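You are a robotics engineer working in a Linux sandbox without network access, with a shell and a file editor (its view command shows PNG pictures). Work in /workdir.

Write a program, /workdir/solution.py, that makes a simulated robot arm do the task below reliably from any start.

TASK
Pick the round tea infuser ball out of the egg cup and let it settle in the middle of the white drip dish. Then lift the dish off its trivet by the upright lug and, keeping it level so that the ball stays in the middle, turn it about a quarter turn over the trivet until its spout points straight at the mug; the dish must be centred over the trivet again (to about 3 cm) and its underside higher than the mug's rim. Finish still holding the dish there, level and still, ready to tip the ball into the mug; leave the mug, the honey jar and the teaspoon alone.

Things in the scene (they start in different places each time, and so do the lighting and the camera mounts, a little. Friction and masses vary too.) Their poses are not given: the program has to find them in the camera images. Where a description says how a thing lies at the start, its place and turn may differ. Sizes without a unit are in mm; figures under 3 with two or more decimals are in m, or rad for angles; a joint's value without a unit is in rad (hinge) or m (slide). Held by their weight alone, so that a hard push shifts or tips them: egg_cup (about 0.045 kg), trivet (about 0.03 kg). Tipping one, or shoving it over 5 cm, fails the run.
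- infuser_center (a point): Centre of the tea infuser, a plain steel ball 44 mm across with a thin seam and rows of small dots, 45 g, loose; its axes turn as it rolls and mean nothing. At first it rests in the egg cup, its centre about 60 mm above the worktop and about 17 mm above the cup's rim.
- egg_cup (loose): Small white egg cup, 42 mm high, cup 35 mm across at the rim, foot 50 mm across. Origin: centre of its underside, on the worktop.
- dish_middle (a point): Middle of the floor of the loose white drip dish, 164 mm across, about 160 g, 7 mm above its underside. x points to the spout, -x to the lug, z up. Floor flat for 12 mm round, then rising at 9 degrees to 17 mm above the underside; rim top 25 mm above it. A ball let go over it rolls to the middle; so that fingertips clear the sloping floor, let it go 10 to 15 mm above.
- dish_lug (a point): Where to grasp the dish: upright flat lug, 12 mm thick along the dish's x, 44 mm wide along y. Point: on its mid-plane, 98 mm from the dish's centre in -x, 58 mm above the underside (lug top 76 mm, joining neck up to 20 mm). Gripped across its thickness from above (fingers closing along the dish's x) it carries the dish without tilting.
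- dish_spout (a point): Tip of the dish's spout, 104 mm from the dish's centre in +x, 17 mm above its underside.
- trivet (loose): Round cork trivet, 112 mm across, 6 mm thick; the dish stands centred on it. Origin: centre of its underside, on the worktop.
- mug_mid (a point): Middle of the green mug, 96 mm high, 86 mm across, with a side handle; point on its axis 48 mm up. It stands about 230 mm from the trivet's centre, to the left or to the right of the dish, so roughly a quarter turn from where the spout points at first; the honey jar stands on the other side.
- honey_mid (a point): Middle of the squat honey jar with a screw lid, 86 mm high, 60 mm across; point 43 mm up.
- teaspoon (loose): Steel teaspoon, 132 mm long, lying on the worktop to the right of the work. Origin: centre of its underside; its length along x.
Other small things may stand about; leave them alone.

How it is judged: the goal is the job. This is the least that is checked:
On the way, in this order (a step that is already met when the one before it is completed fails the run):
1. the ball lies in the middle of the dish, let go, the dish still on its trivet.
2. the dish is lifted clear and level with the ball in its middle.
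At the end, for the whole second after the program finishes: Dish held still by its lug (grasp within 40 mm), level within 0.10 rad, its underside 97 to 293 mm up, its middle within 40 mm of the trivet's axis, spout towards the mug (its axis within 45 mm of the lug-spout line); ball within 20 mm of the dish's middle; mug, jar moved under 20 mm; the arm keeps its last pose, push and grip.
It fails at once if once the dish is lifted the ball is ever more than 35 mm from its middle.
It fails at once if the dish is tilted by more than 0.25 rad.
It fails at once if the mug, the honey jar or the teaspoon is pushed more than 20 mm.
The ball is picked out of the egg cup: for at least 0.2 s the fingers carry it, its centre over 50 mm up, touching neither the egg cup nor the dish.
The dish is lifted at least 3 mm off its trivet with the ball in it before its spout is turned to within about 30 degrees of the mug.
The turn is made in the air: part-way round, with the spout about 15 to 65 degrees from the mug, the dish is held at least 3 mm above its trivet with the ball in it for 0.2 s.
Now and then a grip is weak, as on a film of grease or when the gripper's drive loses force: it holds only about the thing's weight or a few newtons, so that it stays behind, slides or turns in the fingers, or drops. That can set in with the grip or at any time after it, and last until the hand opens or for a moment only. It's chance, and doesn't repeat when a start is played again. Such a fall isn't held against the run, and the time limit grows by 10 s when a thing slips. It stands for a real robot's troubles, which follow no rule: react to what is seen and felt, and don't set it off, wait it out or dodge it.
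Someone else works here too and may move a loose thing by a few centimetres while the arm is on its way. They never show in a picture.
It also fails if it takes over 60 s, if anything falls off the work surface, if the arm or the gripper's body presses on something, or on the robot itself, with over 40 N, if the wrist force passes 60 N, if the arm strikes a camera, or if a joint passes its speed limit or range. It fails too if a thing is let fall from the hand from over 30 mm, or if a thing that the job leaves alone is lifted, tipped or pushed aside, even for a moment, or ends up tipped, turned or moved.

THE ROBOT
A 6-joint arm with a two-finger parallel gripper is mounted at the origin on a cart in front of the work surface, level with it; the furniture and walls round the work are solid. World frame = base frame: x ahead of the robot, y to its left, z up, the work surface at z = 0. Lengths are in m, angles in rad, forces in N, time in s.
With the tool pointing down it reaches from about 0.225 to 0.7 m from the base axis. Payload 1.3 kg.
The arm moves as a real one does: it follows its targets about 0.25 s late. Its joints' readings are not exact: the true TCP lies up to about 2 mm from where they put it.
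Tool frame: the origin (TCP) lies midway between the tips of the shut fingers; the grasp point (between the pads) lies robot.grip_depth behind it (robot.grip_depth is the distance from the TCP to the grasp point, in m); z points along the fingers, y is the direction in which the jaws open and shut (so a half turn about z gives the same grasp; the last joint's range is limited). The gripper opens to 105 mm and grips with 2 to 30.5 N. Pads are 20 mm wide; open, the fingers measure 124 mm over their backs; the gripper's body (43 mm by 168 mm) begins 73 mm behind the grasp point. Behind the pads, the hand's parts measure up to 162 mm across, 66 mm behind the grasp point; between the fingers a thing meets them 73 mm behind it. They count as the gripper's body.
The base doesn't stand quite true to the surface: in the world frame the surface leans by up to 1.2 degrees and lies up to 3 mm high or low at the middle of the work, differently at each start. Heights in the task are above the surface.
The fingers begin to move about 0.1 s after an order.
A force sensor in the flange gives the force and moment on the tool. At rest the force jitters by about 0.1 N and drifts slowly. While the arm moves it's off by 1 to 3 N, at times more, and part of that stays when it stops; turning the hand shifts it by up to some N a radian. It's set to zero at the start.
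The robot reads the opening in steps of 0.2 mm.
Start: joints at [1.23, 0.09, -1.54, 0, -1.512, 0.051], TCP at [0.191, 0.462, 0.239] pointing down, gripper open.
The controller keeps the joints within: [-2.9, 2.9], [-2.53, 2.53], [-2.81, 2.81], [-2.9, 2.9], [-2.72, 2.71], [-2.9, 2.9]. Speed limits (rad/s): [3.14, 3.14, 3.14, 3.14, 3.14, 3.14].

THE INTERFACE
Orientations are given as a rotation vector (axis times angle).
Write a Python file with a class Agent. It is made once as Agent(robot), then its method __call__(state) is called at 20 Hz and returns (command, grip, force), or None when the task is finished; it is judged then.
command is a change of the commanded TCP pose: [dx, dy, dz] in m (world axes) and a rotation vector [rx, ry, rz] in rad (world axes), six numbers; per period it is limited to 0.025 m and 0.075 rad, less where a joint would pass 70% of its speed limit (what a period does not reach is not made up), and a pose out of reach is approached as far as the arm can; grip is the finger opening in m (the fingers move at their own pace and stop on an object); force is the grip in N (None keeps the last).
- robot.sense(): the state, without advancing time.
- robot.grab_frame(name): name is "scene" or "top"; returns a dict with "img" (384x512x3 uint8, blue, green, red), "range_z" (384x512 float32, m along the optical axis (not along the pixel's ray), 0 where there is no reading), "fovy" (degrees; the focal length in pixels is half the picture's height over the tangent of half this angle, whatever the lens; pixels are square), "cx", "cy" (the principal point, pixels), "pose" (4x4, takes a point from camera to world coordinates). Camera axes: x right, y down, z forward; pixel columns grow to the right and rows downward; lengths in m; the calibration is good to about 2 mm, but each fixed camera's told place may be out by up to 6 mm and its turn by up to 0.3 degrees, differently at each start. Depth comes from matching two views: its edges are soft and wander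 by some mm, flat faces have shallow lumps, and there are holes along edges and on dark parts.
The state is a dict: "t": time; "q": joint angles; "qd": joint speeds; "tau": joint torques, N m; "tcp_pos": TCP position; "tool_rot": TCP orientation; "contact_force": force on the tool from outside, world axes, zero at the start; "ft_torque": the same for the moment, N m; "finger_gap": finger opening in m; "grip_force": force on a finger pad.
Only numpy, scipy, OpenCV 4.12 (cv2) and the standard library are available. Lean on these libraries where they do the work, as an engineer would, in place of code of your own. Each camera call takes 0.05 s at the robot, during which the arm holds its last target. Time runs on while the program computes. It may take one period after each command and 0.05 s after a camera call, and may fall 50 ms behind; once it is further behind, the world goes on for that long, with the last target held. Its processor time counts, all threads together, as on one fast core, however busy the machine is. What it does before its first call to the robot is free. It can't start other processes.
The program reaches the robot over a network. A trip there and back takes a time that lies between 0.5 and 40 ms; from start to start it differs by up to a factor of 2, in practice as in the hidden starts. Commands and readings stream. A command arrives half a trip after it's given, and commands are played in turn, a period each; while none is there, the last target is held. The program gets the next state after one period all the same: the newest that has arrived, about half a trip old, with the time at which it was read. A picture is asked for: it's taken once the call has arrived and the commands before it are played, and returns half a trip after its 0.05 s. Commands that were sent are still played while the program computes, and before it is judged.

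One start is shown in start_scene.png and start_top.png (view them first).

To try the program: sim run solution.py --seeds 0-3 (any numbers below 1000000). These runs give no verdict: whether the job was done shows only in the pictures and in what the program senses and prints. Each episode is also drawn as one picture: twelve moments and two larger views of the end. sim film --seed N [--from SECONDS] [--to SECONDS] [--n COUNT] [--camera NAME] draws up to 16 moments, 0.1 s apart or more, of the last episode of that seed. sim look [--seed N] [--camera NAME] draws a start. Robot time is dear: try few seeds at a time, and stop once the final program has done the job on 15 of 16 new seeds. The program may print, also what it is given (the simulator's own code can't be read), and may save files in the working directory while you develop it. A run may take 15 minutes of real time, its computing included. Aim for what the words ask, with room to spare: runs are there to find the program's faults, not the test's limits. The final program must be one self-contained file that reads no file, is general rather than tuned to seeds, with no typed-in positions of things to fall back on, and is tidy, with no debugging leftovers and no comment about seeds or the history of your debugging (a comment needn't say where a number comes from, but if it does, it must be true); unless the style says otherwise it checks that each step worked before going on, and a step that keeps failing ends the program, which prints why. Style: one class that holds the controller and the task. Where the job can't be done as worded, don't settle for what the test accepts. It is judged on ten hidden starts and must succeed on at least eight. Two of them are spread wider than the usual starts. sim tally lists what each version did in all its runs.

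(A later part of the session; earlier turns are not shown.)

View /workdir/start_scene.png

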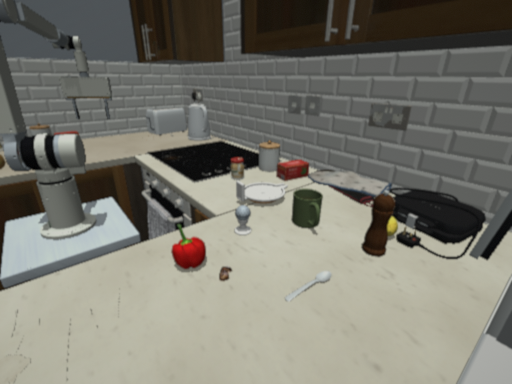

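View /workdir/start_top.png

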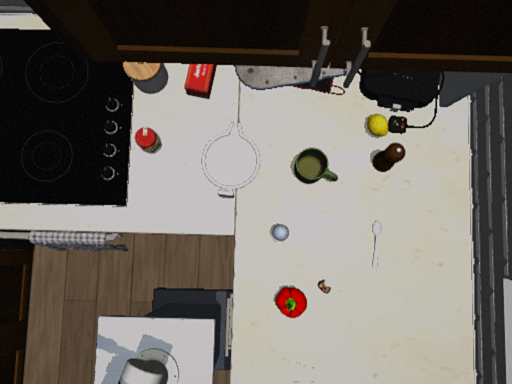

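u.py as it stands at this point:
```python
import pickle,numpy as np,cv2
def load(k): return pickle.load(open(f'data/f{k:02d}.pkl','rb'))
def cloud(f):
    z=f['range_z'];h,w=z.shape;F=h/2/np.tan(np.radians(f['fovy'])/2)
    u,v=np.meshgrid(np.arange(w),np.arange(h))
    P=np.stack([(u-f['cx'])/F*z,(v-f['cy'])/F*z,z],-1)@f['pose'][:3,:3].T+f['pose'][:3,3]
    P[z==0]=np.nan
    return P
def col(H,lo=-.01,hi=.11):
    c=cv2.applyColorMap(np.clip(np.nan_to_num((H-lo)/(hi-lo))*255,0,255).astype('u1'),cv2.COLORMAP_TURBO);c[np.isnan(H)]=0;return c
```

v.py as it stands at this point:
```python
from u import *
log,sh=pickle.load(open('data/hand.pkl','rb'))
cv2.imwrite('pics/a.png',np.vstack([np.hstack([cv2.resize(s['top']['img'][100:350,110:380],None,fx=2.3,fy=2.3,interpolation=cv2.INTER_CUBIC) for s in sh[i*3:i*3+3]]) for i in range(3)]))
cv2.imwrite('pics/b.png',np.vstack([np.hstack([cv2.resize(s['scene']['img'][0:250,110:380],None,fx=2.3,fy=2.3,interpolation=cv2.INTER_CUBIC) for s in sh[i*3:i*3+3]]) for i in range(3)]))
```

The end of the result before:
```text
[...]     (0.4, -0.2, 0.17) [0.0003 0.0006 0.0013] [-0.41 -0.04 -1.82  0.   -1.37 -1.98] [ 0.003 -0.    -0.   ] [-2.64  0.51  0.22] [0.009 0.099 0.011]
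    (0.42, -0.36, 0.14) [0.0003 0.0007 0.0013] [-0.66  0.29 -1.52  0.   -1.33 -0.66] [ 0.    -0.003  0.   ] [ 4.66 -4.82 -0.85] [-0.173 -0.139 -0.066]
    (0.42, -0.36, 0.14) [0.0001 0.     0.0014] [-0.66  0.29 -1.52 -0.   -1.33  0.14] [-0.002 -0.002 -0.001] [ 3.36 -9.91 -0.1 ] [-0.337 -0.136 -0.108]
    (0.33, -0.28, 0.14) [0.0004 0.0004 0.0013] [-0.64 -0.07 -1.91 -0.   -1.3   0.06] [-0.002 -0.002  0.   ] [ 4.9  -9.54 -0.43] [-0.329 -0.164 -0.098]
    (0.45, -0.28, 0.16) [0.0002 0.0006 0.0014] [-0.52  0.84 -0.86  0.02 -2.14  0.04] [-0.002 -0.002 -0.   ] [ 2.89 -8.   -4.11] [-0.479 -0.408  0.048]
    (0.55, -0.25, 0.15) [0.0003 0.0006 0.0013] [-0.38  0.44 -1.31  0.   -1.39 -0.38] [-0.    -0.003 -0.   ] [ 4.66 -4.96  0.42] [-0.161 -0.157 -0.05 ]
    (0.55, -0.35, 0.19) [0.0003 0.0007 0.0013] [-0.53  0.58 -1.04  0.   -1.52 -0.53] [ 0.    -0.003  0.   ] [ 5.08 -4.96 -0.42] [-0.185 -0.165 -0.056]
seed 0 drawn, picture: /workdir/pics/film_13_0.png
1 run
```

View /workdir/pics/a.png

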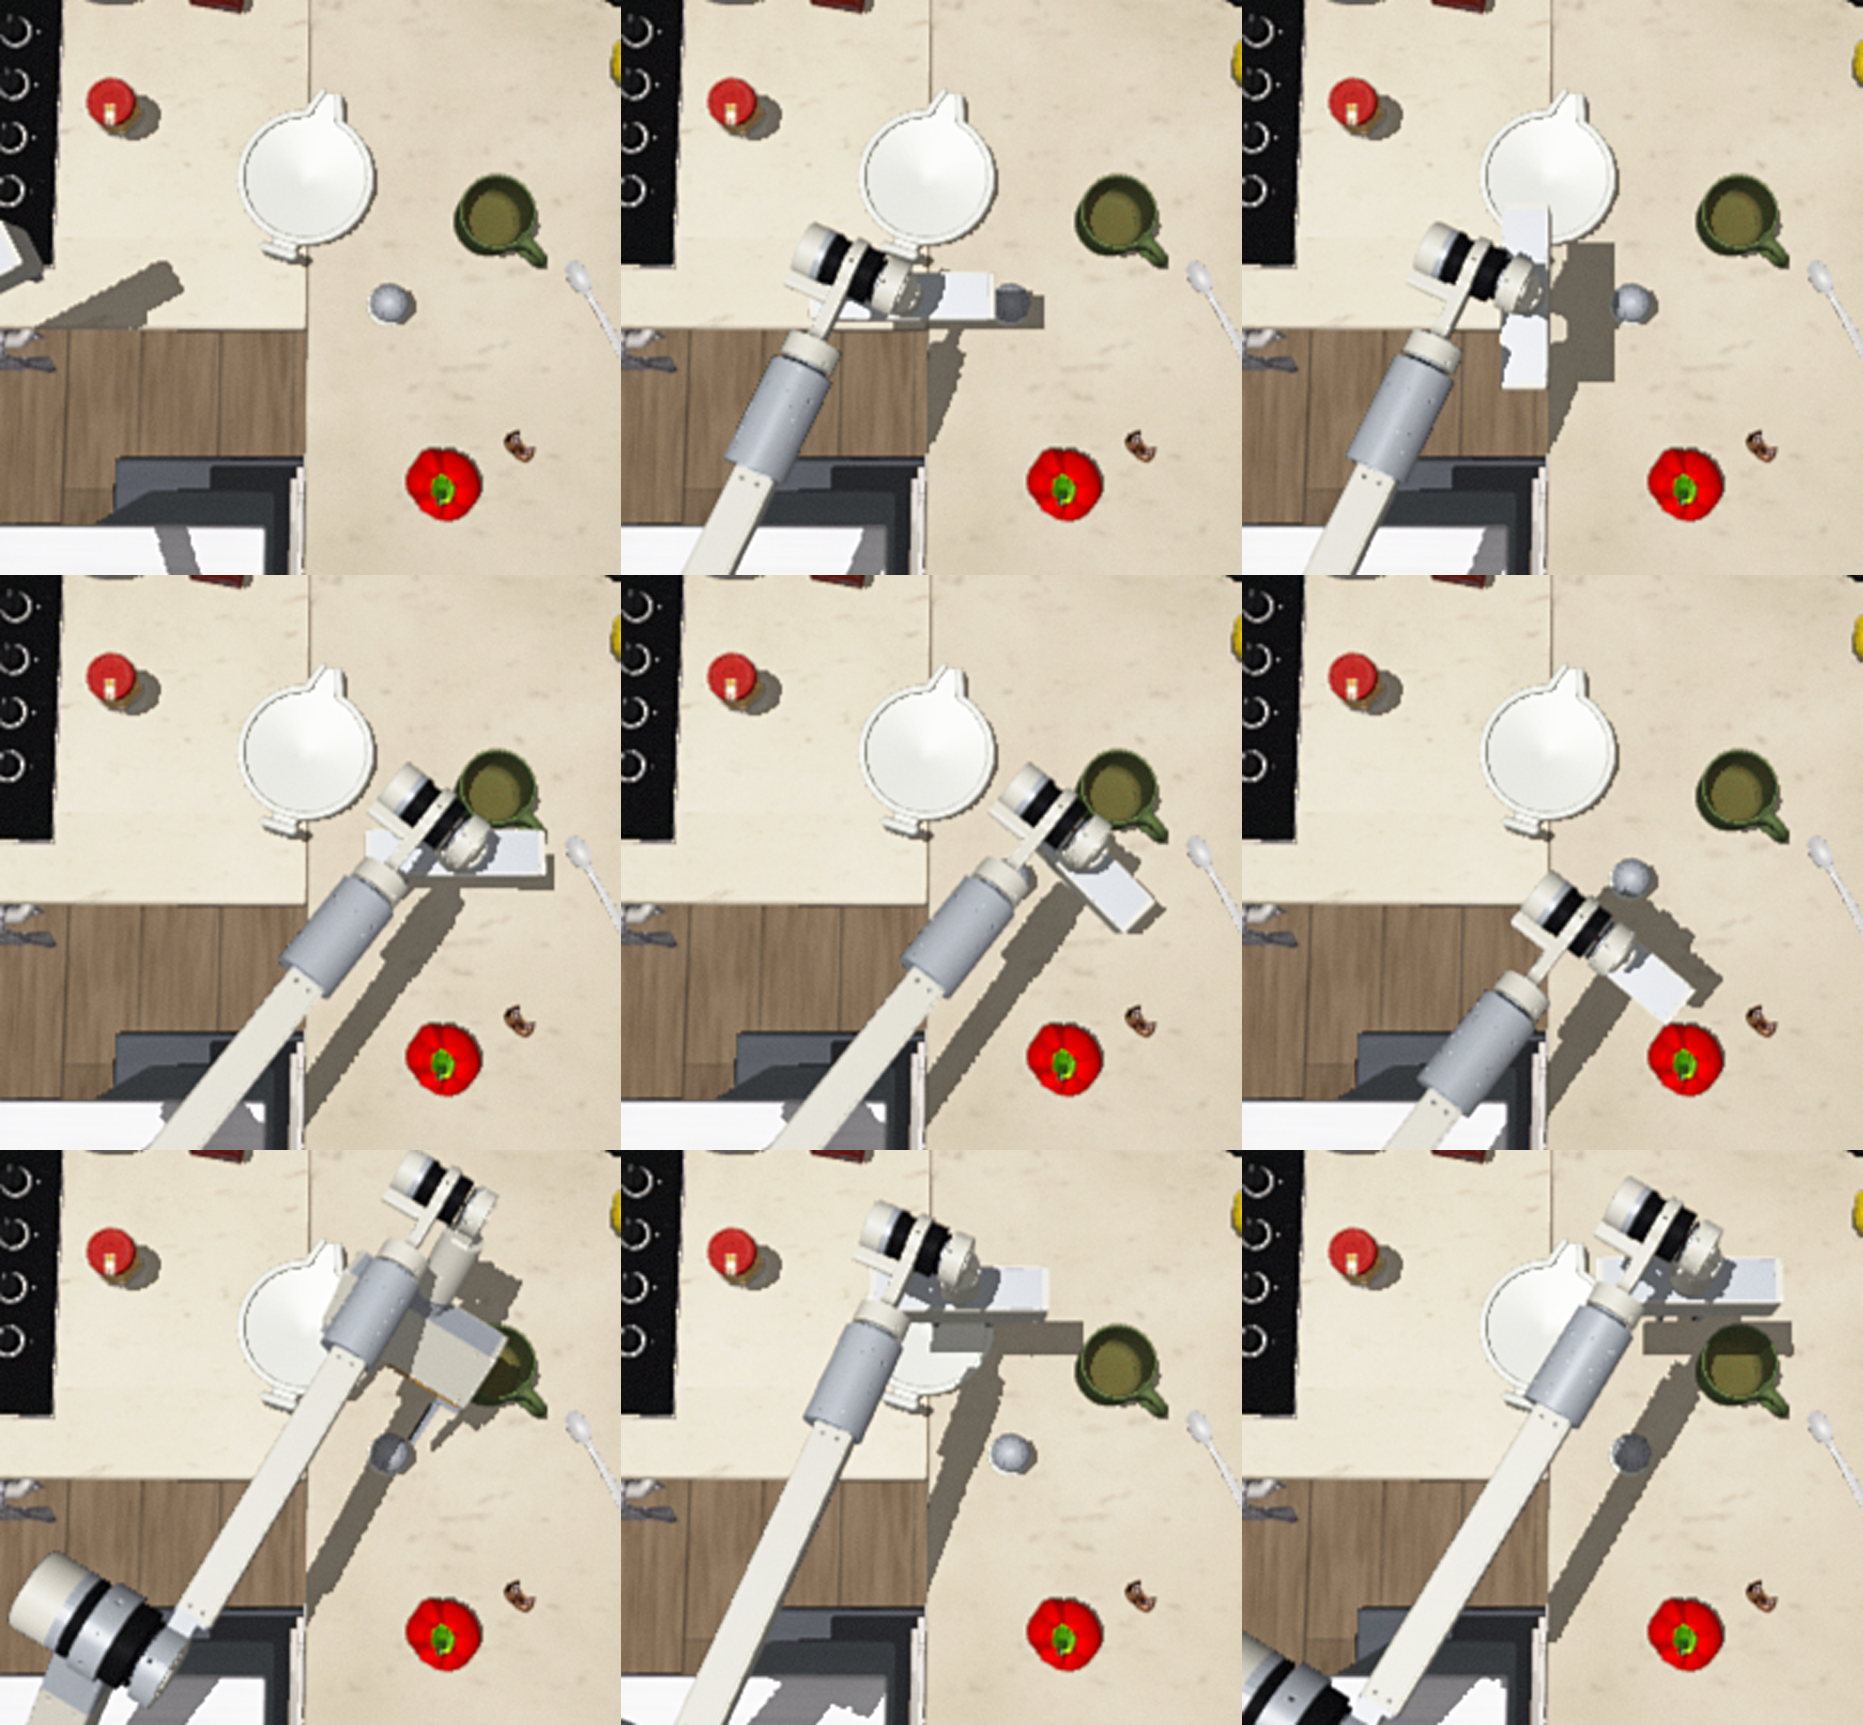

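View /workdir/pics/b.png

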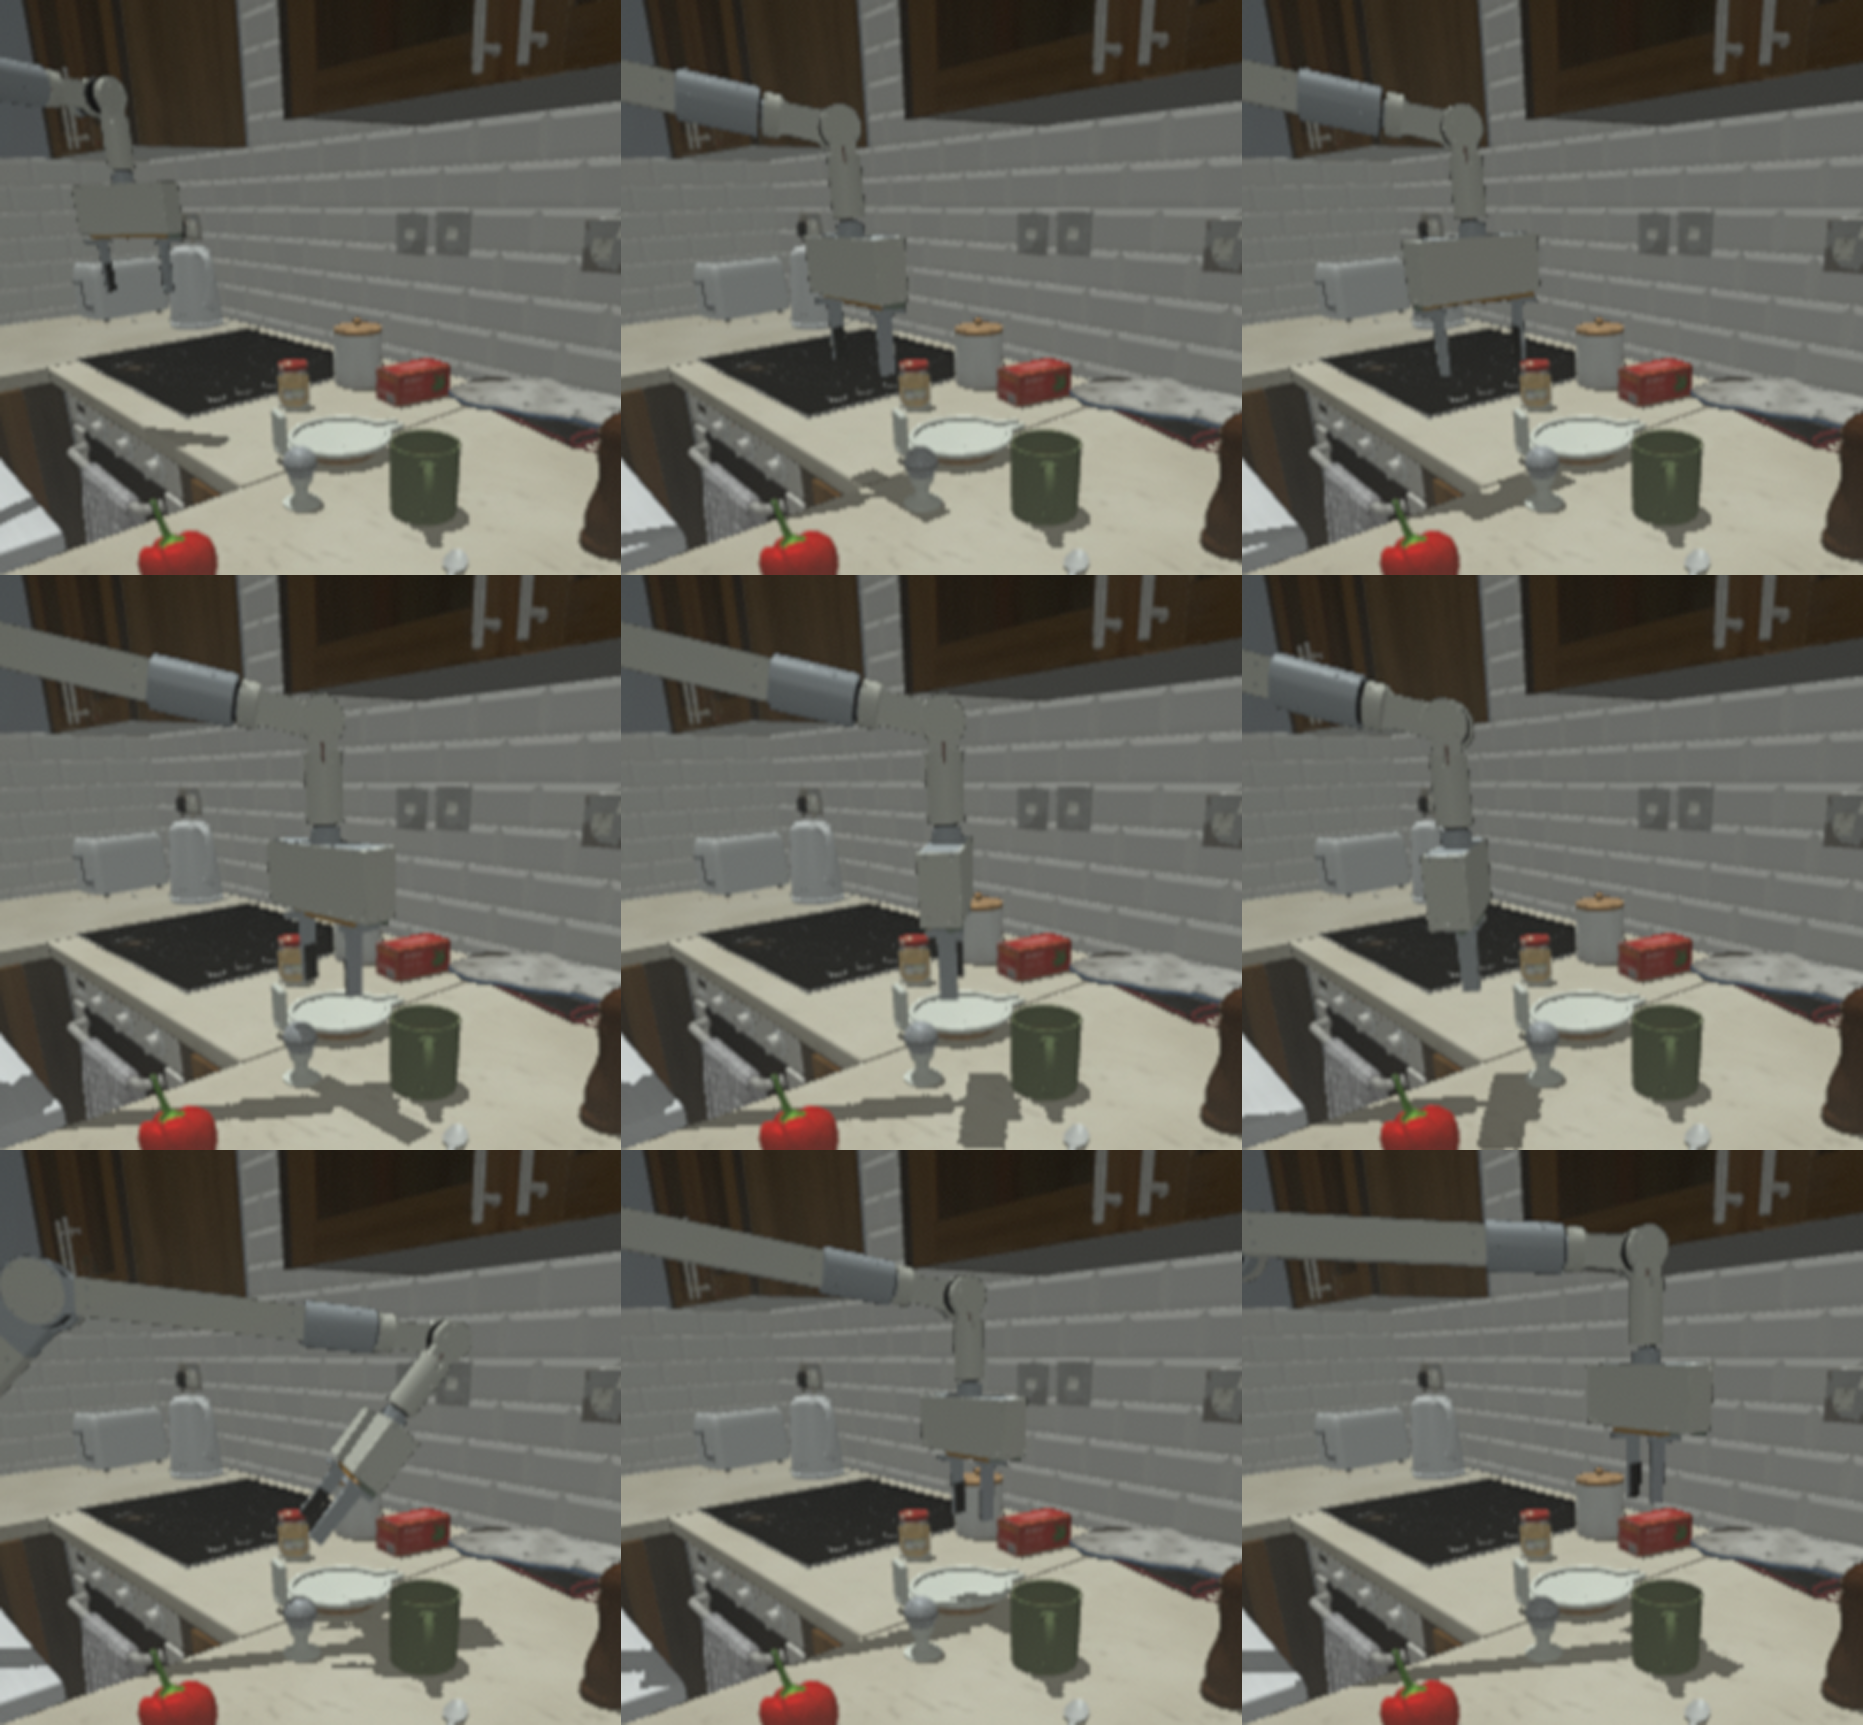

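```bash
cd /workdir; cat > v.py <<'E'
from u import *
from scipy.spatial.transform import Rotation as R
from scipy.optimize import least_squares
np.set_printoptions(precision=4,suppress=True,linewidth=160)
log,sh=pickle.load(open('data/hand.pkl','rb'))
q=np.array([s['q'] for s in log]);p=np.array([s['tcp_pos'] for s in log]);Z=R.from_rotvec([s['tool_rot'] for s in log]).as_matrix()[:,:,2]
def res(a):
    h,l1,l2,l3,o,e=a
    w=p-Z*l3; r=w[:,0]*np.cos(q[:,0])+w[:,1]*np.sin(q[:,0]); t=-w[:,0]*np.sin(q[:,0])+w[:,1]*np.cos(q[:,0])
    return np.r_[r-l1*np.sin(q[:,1])-l2*np.sin(q[:,1]-q[:,2])-e,w[:,2]-h-l1*np.cos(q[:,1])-l2*np.cos(q[:,1]-q[:,2]),t-o]
s=least_squares(res,[.2,.3,.4,.3,0,0]);print(s.x,np.abs(s.fun).max())
# hand points in tool frame
for s in sh[1:]:
    st=s['st'];Rm=R.from_rotvec(st['tool_rot']).as_matrix()
    o=[]
    for n in('top','scene'):
        P=(cloud(s[n]).reshape(-1,3)-st['tcp_pos'])@Rm
        m=(abs(P[:,0])<(.012 if n=='top' else .03))&(abs(P[:,1])>.05)&(abs(P[:,1])<.075)&(P[:,2]<-.06)&(P[:,2]>-.2)
        o.append(np.percentile(P[m,2],[2,50,98]) if m.sum() else 0)
    print(o)
P=cloud(sh[0]['scene']).reshape(-1,3);m=(P[:,2]>.3)&(P[:,0]>.5)&(P[:,0]<.8)&(P[:,1]<-.05)&(P[:,1]>-.6)
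for x in np.arange(.56,.8,.02):
    mm=m&(P[:,0]>x)&(P[:,0]<x+.02); print(round(x,2),mm.sum(),np.percentile(P[mm,2],[1,50]) if mm.sum() else '')
d=load(0);a=[cloud(f)[...,2] for f in d['top']]
cv2.imwrite('pics/a.png',cv2.resize(np.hstack([col(x)[120:250,190:370] for x in a]),None,fx=3,fy=3,interpolation=0))
for k in range(12):
    d=load(k);o=[]
    for n in('top','scene'):
        P=cloud(d[n][0]).reshape(-1,3);P=P[(abs(P[:,2])<.03)&(P[:,0]>.15)&(P[:,0]<.75)&(P[:,1]>-.7)&(P[:,1]<.03)]
        A=np.c_[P[:,0]-.5,P[:,1]+.28,np.ones(len(P))];m=np.ones(len(P),bool)
        for t in(.015,.01,.007,.007,.007): c=np.linalg.lstsq(A[m],P[m,2],rcond=None)[0];m=abs(A@c-P[:,2])<t
        o.append(c)
    print(o)
E
python3 v.py
```

View /workdir/pics/a.png

```text
[ 0.2231  0.3288  0.4703  0.2843 -0.0252  0.0002] 0.0006959756272068365
[array([-0.1682, -0.1641, -0.1293]), array([-0.1692, -0.1239, -0.063 ])]
[array([-0.1691, -0.1641, -0.1475]), array([-0.1661, -0.1265, -0.0697])]
[array([-0.1873, -0.1625, -0.1495]), array([-0.1679, -0.1286, -0.0831])]
[array([-0.1652, -0.161 , -0.149 ]), array([-0.1693, -0.1285, -0.0801])]
[array([-0.1667, -0.1631, -0.1513]), array([-0.1689, -0.1399, -0.0924])]
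[array([-0.1678, -0.1635, -0.0648]), array([-0.1695, -0.1054, -0.0624])]
[array([-0.1924, -0.1642, -0.1527]), array([-0.1665, -0.1288, -0.0896])]
[array([-0.1901, -0.1668, -0.0905]), array([-0.1659, -0.1306, -0.0918])]
0.56 0 
0.58 0 
0.6 0 
0.62 0 
0.64 265 [0.5091 0.5392]
0.66 341 [0.5044 0.5376]
0.68 4963 [0.5003 0.5399]
0.7 254 [0.4972 0.5014]
0.72 207 [0.4973 0.5011]
0.74 178 [0.4977 0.5009]
0.76 168 [0.4976 0.5012]
0.78 164 [0.4973 0.501 ]
[array([ 0.0169,  0.0033, -0.0028]), array([ 0.0232,  0.0042, -0.0026])]
[array([-0.002 ,  0.0117,  0.0023]), array([-0.0028,  0.0164,  0.0075])]
[array([-0.0177, -0.0001, -0.0039]), array([-0.0144,  0.0032,  0.001 ])]
[array([0.0055, 0.0163, 0.0025]), array([0.0064, 0.0206, 0.0013])]
[array([-0.0146, -0.0029, -0.0042]), array([-0.0123, -0.0033,  0.0058])]
[array([-0.002 ,  0.0168,  0.0012]), array([-0.0004,  0.0155,  0.0004])]
[array([-0.0131,  0.0001,  0.003 ]), array([-0.0109,  0.0055,  0.0077])]
[array([ 0.015 ,  0.0177, -0.0114]), array([0.0093, 0.0189, 0.0024])]
[array([-0.0139,  0.0111,  0.0066]), array([-0.0118,  0.0113,  0.0058])]
[array([-0.0133, -0.0094,  0.0046]), array([-0.0108, -0.0028,  0.0054])]
[array([ 0.0035, -0.0078, -0.0072]), array([ 0.0067, -0.0062, -0.0031])]
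[array([-0.0106, -0.0025,  0.0008]), array([-0.001 , -0.0021,  0.0008])]
```

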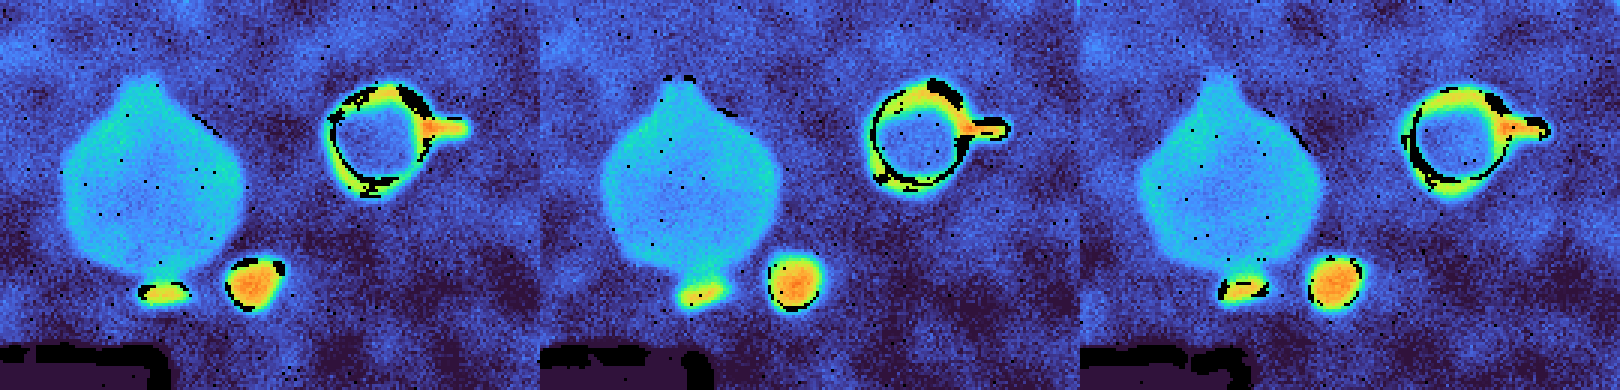

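```bash
cd /workdir; cat > v.py <<'E'
from u import *
from scipy.spatial.transform import Rotation as R
np.set_printoptions(precision=1,suppress=True,linewidth=160)
def proj(f,P):
    F=192/np.tan(np.radians(f['fovy'])/2);c=(P-f['pose'][:3,3])@f['pose'][:3,:3]
    return (c[...,:2]/c[...,2:]*F+[f['cx'],f['cy']]).astype('f4')
def samp(f,im,P):
    uv=proj(f,P);return cv2.remap(im,uv,None,cv2.INTER_LINEAR)
log,sh=pickle.load(open('data/hand.pkl','rb'))
out=[]
for s in sh[1:]:
    st=s['st'];Rm=R.from_rotvec(st['tool_rot']).as_matrix();f=s['top'];im=f['img'].astype('f4')
    pts=[];nr=[]
    for sg in(-1,1):
        for x in np.linspace(-.018,.018,16): pts.append((x,sg*.084));nr.append((0,sg))
        for y in np.linspace(.05,.08,8):
            for s2 in(-1,1): pts.append((s2*.0215,sg*y));nr.append((s2,0))
    pts=np.c_[pts,np.full(len(pts),-.1655)]@Rm.T+st['tcp_pos'];nr=np.c_[nr,np.zeros(len(nr))]@Rm.T
    g=np.arange(-.016,.016,.0004);G=np.stack([*np.meshgrid(g,g),np.zeros((len(g),)*2)],-1).reshape(-1,1,3)
    d=samp(f,im,pts+G-nr*.0018)-samp(f,im,pts+G+nr*.0018)
    sc=np.sqrt(np.linalg.norm(d,axis=-1)).mean(1);sc2=np.sqrt(np.maximum(d[...,0],0)).mean(1)
    o=G[sc2.argmax(),0]
    print(G[sc.argmax(),0]*1e3,sc.max(),o*1e3,sc2.max())
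    a,b=np.meshgrid(np.arange(-.04,.04,.0003),np.arange(-.11,.11,.0003))
    I=samp(f,f['img'],np.stack([a,b,0*a-.1655],-1)@Rm.T+st['tcp_pos']+o)
    cv2.rectangle(I,(int(.0185/.0003),int(.026/.0003)),(int(.0615/.0003),int(.194/.0003)),(0,0,255))
    out.append(I)
cv2.imwrite('pics/a.png',np.hstack(out))
E
python3 v.py
```

View /workdir/pics/a.png

```text
[4.  0.8 0. ] 8.098125 [4.8 1.2 0. ] 5.7474976
[4.4 0.8 0. ] 8.158014 [4.4 0.8 0. ] 6.2696953
[4.  0.8 0. ] 9.039919 [ 4. -0.  0.] 6.9237847
[3.6 1.2 0. ] 7.4876976 [3.6 1.2 0. ] 5.535863
[ -9.2 -13.6   0. ] 8.309137 [-10.8  15.6   0. ] 5.167455
[4.4 0.4 0. ] 7.751077 [2.4 0.4 0. ] 4.6762195
[4.8 0.4 0. ] 5.6785097 [4.8 0.8 0. ] 4.5076113
[4.  6.4 0. ] 7.298601 [ 4. -0.  0.] 4.8861275
```

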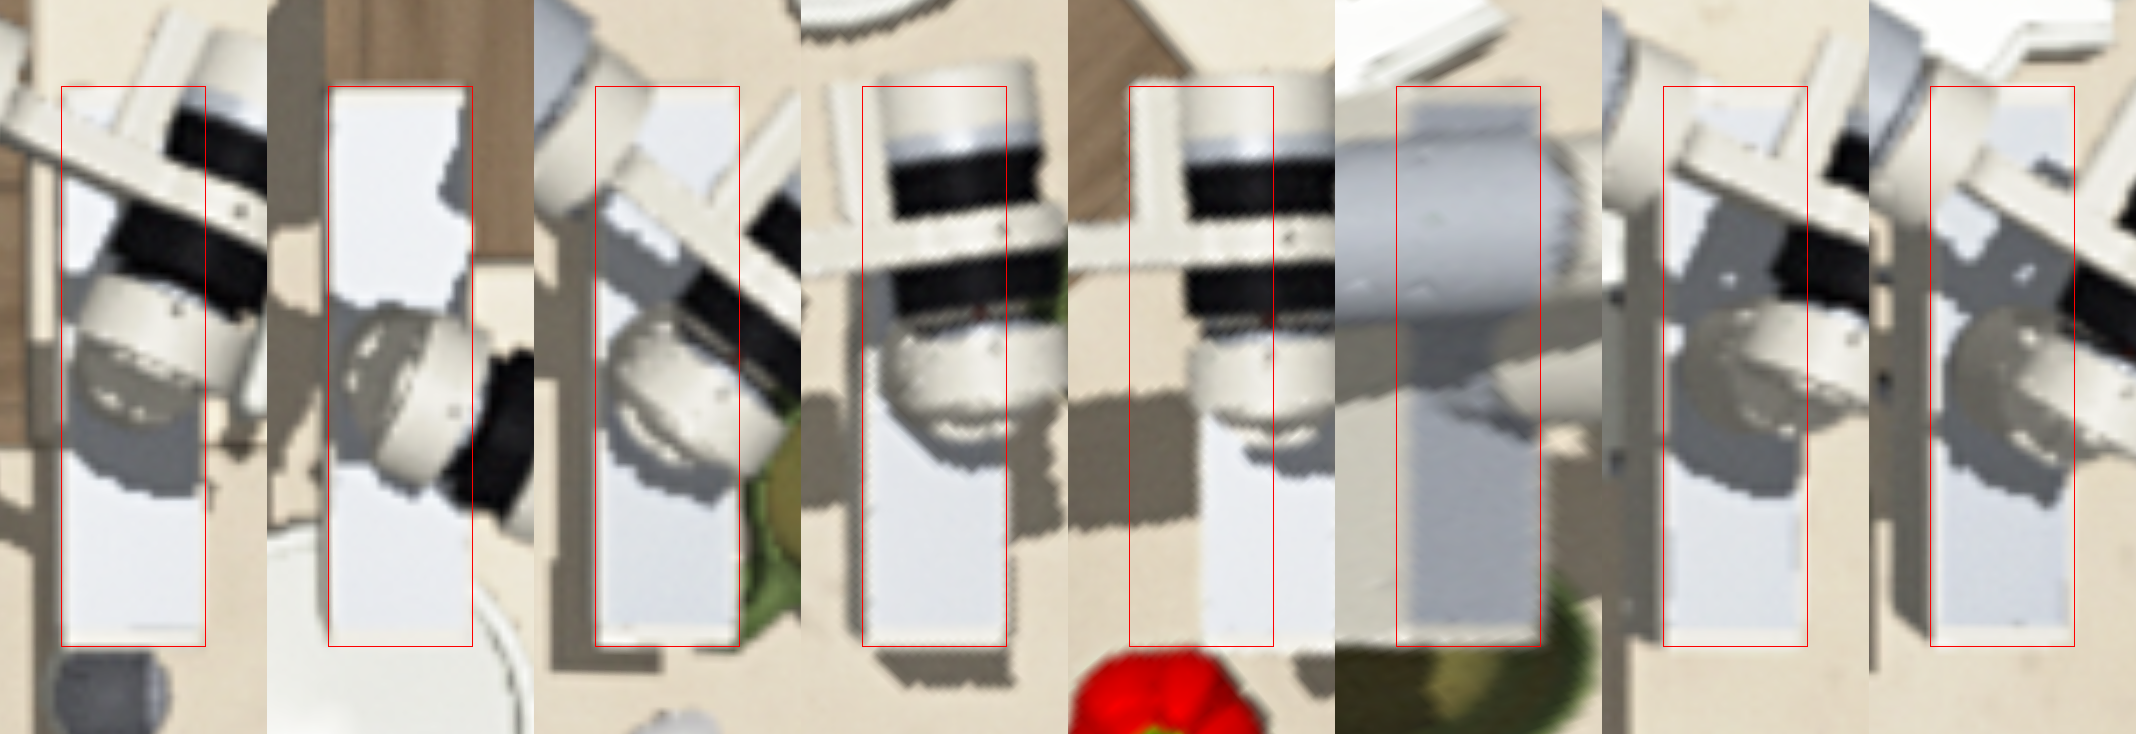

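```bash
cd /workdir; cat > solution.py <<'E'
"""Put the infuser ball in the drip dish, lift the dish and point its spout at the mug.

All poses are kept in the surface frame: the base frame, leaned so that the worktop is z = 0.
The task is a generator that yields one command per control period.
"""
import cv2
import numpy as np
from scipy import ndimage
from scipy.spatial.transform import Rotation

PERIOD = 0.05
UP = np.array([0.0, 0.0, 1.0])

# Things (m). Heights on the dish are above its underside.
BALL_RADIUS = 0.022
BALL_IN_CUP = 0.060
TRIVET_TOP = 0.006
DISH_RADIUS = 0.082
DISH_FLOOR = 0.007
DISH_RIM = 0.025
SPOUT_TIP = 0.104
LUG_OFFSET = 0.098
LUG_TOP = 0.076
LUG_THICKNESS = 0.012
LUG_WIDTH = 0.044
MUG_RADIUS = 0.043
MUG_HEIGHT = 0.096

# Hand (m). Heights are above the TCP with the tool pointing down.
BODY_HALF_WIDTH = 0.0215
BODY_HALF_LENGTH = 0.084
BODY_BOTTOM = 0.0775
BODY_TOP = 0.1655


class Agent:
    def __init__(self, robot):
        self.robot = robot
        self.lean = Rotation.identity()
        self.origin = np.zeros(3)
        self.camera_shift = {"top": np.zeros(3), "scene": np.zeros(3)}

    # ---------------------------------------------------------------- pictures

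    def look(self, name, count=3):
        """Average a few frames; return the picture, its points and the camera model."""
        frames = [self.robot.grab_frame(name) for _ in range(count)]
        first = frames[0]
        depths = np.stack([f["range_z"] for f in frames])
        readings = np.count_nonzero(depths, axis=0)
        depth = np.where(readings > 0, depths.sum(axis=0) / np.maximum(readings, 1), np.nan)
        rows, cols = depth.shape
        focal = rows / 2 / np.tan(np.radians(first["fovy"]) / 2)
        u, v = np.meshgrid((np.arange(cols) - first["cx"]) / focal,
                           (np.arange(rows) - first["cy"]) / focal)
        axes = self.lean.inv().as_matrix() @ first["pose"][:3, :3]
        eye = self.lean.inv().apply(first["pose"][:3, 3] - self.origin) + self.camera_shift[name]
        rays = np.dstack([u, v, np.ones_like(u)]) @ axes.T
        return {"img": sum(f["img"].astype(np.float32) for f in frames) / count,
                "points": (eye + rays * depth[..., None]).astype(np.float32),
                "rays": rays, "axes": axes, "eye": eye, "focal": focal,
                "centre": np.array([first["cx"], first["cy"]])}

    @staticmethod
    def sample(view, image, points):
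        """Values of an image of this view at an (m, n, 3) array of points."""
        local = (points - view["eye"]) @ view["axes"]
        pixels = local[..., :2] / local[..., 2:] * view["focal"] + view["centre"]
        return cv2.remap(image, pixels.astype(np.float32), None, cv2.INTER_LINEAR)

    @staticmethod
    def on_level(view, pixel, height):
        """Where the ray through a (row, column) pixel passes the given height."""
        ray = view["rays"][int(round(pixel[0])), int(round(pixel[1]))]
        return view["eye"] + ray * (height - view["eye"][2]) / ray[2]

    @staticmethod
    def heading(yaw):
        """Horizontal unit vector(s) at the given angle(s)."""
        return np.stack([np.cos(yaw), np.sin(yaw), np.zeros_like(yaw)], axis=-1)

    @staticmethod
    def ring_mean(view, image, inner, outer):
        """Mean of a top-view image over a ring (radii in m) about every pixel."""
        pixel = view["eye"][2] / view["focal"]
        n = int(outer / pixel) + 1
        radius = np.hypot(*np.mgrid[-n:n + 1, -n:n + 1]) * pixel
        kernel = ((radius >= inner) & (radius <= outer)).astype(np.float32)
        return cv2.filter2D(image.astype(np.float32), -1, kernel / kernel.sum())

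    @staticmethod
    def heights(view):
        """Height of every pixel, with holes filled from the nearest reading."""
        if "heights" not in view:
            z = view["points"][..., 2]
            nearest = ndimage.distance_transform_edt(np.isnan(z), return_distances=False,
                                                     return_indices=True)
            view["heights"] = cv2.medianBlur(z[tuple(nearest)], 3)
        return view["heights"]

    @staticmethod
    def best_shift(score, reach, step):
        """The horizontal shift with the highest score, searched on a grid and then more finely."""
        shift = np.zeros(3)
        for half, pitch in ((reach, step), (step, step / 4)):
            ticks = np.arange(-half, half + pitch / 2, pitch)
            shifts = shift + np.stack(np.meshgrid(ticks, ticks, [0.0]), axis=-1).reshape(-1, 3)
            scores = score(shifts[:, None])
            shift = shifts[np.argmax(scores)]
        return shift, scores.max()

    def step_score(self, view, points, normals):
        """How clearly the picture gets darker from the points' inner side to their outer side."""
        blue = np.ascontiguousarray(view["img"][..., 0])
        step = (self.sample(view, blue, points - 0.0018 * normals)
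                - self.sample(view, blue, points + 0.0018 * normals))
        return np.sqrt(np.maximum(step, 0)).mean(axis=1)

    def ridge_score(self, view, points, normals, half_width):
        """How clearly the points lie along a bright strip with darker flanks."""
        grey = cv2.cvtColor(view["img"], cv2.COLOR_BGR2GRAY)
        middle = self.sample(view, grey, points)
        score = 0
        for side in (-half_width, half_width):
            drop = middle - self.sample(view, grey, points + side * normals)
            score = score + (np.sign(drop) * np.sqrt(np.abs(drop))).mean(axis=1)
        return score / 2

    # ---------------------------------------------------------------- calibration

    def find_surface(self):
        """Fit the worktop in both cameras and make it the plane z = 0."""
        planes = {}
        for name in self.camera_shift:
            points = self.look(name, 1)["points"][::2, ::2].reshape(-1, 3)
            reach = np.hypot(points[:, 0], points[:, 1])
            points = points[(np.abs(points[:, 2]) < 0.03) & (reach > 0.3) & (reach < 0.8)]
            if name == "top":
                middle = np.median(points, axis=0) * [1, 1, 0]
            design = np.c_[points[:, :2] - middle[:2], np.ones(len(points))]
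            inliers = np.ones(len(points), bool)
            for band in (0.015, 0.010, 0.007, 0.007, 0.007):
                planes[name] = np.linalg.lstsq(design[inliers], points[inliers, 2], rcond=None)[0]
                inliers = np.abs(design @ planes[name] - points[:, 2]) < band
        slope_x, slope_y, level = np.mean(list(planes.values()), axis=0)
        # The cameras' heights are less sure than the base's, so they count for little.
        level = np.clip(0.3 * level, -0.003, 0.003)
        self.lean = Rotation.from_rotvec([slope_y, -slope_x, 0])
        self.origin = middle + level * UP - self.lean.apply(middle)
        for name, plane in planes.items():
            self.camera_shift[name] = (level - plane[2]) * UP

    # ---------------------------------------------------------------- finding things

    def find_dish(self, view):
        """The dish's centre (on the worktop) and the angle of its spout, or None."""
        heights = self.heights(view)
        shallow = (heights > 0.008) & (heights < 0.042) & (view["img"].min(axis=2) > 45)
        match = (self.ring_mean(view, shallow, 0.025, 0.075)
                 - self.ring_mean(view, shallow, 0.090, 0.110))
        if match.max() < 0.4:
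            return None
        peak = np.unravel_index(np.argmax(match), match.shape)
        centre = self.on_level(view, peak, TRIVET_TOP + DISH_RIM)

        spokes = self.heading(np.linspace(0, 2 * np.pi, 90, endpoint=False))
        rim = centre + (DISH_RADIUS - 0.002) * spokes
        shift, _ = self.best_shift(lambda s: self.ridge_score(view, rim + s, spokes, 0.004),
                                   0.010, 0.001)
        centre = (centre + shift) * [1, 1, 0]

        yaws = np.radians(np.arange(0.0, 360.0))
        along, across = self.heading(yaws)[:, None], self.heading(yaws + np.pi / 2)[:, None]
        span = np.linspace(-1, 1, 9)[:, None]
        lug = centre + (TRIVET_TOP + LUG_TOP) * UP - LUG_OFFSET * along + 0.022 * span * across
        spout = centre + (TRIVET_TOP + DISH_RIM) * UP + 0.095 * along + 0.016 * span * across
        lug_heights = self.sample(view, heights, lug)
        lug_match = np.where(lug_heights < 0.11, np.clip(lug_heights / 0.07, 0, 1), 0).mean(axis=1)
        spout_match = self.sample(view, shallow.astype(np.float32), spout).mean(axis=1)
        fit = ndimage.gaussian_filter1d(lug_match + 0.6 * spout_match, 3, mode="wrap")
        return centre, yaws[np.argmax(fit)], match.max(), fit.max()
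E
cat > t.py <<'E'
from u import *
import solution,time
np.set_printoptions(precision=4,suppress=True,linewidth=160)
class Rb:
    grip_depth=.0115
    def __init__(s,d): s.d=d;s.i=0
    def grab_frame(s,n): s.i+=1;return s.d[n][s.i%3]
def ag(k):
    a=solution.Agent(Rb(load(k)));a.find_surface();return a
if __name__=='__main__':
  out=[]
  for k in range(12):
    a=ag(k);t=time.time();v=a.look('top');c,y,m,f=a.find_dish(v);print(k,c,y,m,f,time.time()-t,a.camera_shift)
    X,Y=np.meshgrid(np.arange(-.125,.125,.0005),np.arange(.095,-.095,-.0005))
    Z=np.where(X<-.086,.082,.031)
    out.append(a.sample(v,v['img'],c+X[...,None]*a.heading(y)+Y[...,None]*a.heading(y+np.pi/2)+Z[...,None]*[0,0,1]))
  for I in out:
    for x in (-.104,-.092,.104): cv2.line(I,(int((x+.125)*2000),130),(int((x+.125)*2000),140),(0,0,255))
    for y in (-.022,0,.022): cv2.line(I,(20,int(190+y*2000)),(35,int(190+y*2000)),(0,0,255));cv2.line(I,(470,int(190+y*1000)),(485,int(190+y*1000)),(0,0,255))
  cv2.imwrite('pics/a.png',np.vstack([np.hstack(out[i*3:i*3+3]) for i in range(4)]))
E
python3 t.py
```

View /workdir/pics/a.png

```text
0 [ 0.5286 -0.2059  0.    ] 0.10471975511965978 0.9191542 1.216292 0.06685209274291992 {'top': array([0.   , 0.   , 0.002]), 'scene': array([0.   , 0.   , 0.003])}
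1 [ 0.5689 -0.1993  0.    ] 6.021385919380437 0.9293478 1.2389537 0.06272578239440918 {'top': array([-0.    , -0.    , -0.0013]), 'scene': array([-0.    , -0.    , -0.0063])}
2 [ 0.5648 -0.2782  0.    ] 0.20943951023931956 0.9208937 1.1915549 0.07375836372375488 {'top': array([0.    , 0.    , 0.0019]), 'scene': array([-0.    , -0.    , -0.0022])}
3 [ 0.5716 -0.2014  0.    ] 6.1086523819801535 0.931214 1.1392877 0.07346177101135254 {'top': array([-0.    , -0.    , -0.0019]), 'scene': array([-0.    , -0.    , -0.0001])}
4 [ 0.6052 -0.1939  0.    ] 6.021385919380437 0.92693233 1.2071278 0.07523202896118164 {'top': array([0.    , 0.    , 0.0034]), 'scene': array([-0.    , -0.    , -0.0065])}
5 [ 0.5273 -0.2044  0.    ] 6.2482787221397 0.91525006 1.235584 0.06626176834106445 {'top': array([-0.    , -0.    , -0.0013]), 'scene': array([-0.    , -0.    , -0.0004])}
6 [ 0.5921 -0.2214  0.    ] 6.161012259539984 0.9341314 1.3344682 0.06131339073181152 {'top': array([-0.    , -0.    , -0.0024]), 'scene': array([-0.    , -0.    , -0.0067])}
7 [ 0.5559 -0.1979  0.    ] 6.2482787221397 0.9227494 1.2780616 0.0688776969909668 {'top': array([0.    , 0.    , 0.0103]), 'scene': array([-0.    , -0.    , -0.0036])}
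8 [ 0.5185 -0.2877  0.    ] 5.969026041820607 0.9160448 1.2460846 0.0690915584564209 {'top': array([-0.    , -0.    , -0.0056]), 'scene': array([-0.    , -0.    , -0.0047])}
9 [ 0.547 -0.241  0.   ] 0.20943951023931956 0.93626237 1.1970167 0.0654916763305664 {'top': array([-0.    , -0.    , -0.0044]), 'scene': array([-0.    , -0.    , -0.0048])}
10 [ 0.5604 -0.1997  0.    ] 6.021385919380437 0.91201454 1.0938271 0.06154608726501465 {'top': array([0.    , 0.    , 0.0051]), 'scene': array([0.    , 0.    , 0.0016])}
11 [ 0.5334 -0.2934  0.    ] 5.969026041820607 0.90345544 1.1612922 0.056813955307006836 {'top': array([-0.    , -0.    , -0.0017]), 'scene': array([-0.    , -0.    , -0.0007])}
[ WARN:0@1.912] global loadsave.cpp:1063 imwrite_ Unsupported depth image for selected encoder is fallbacked to CV_8U.
```

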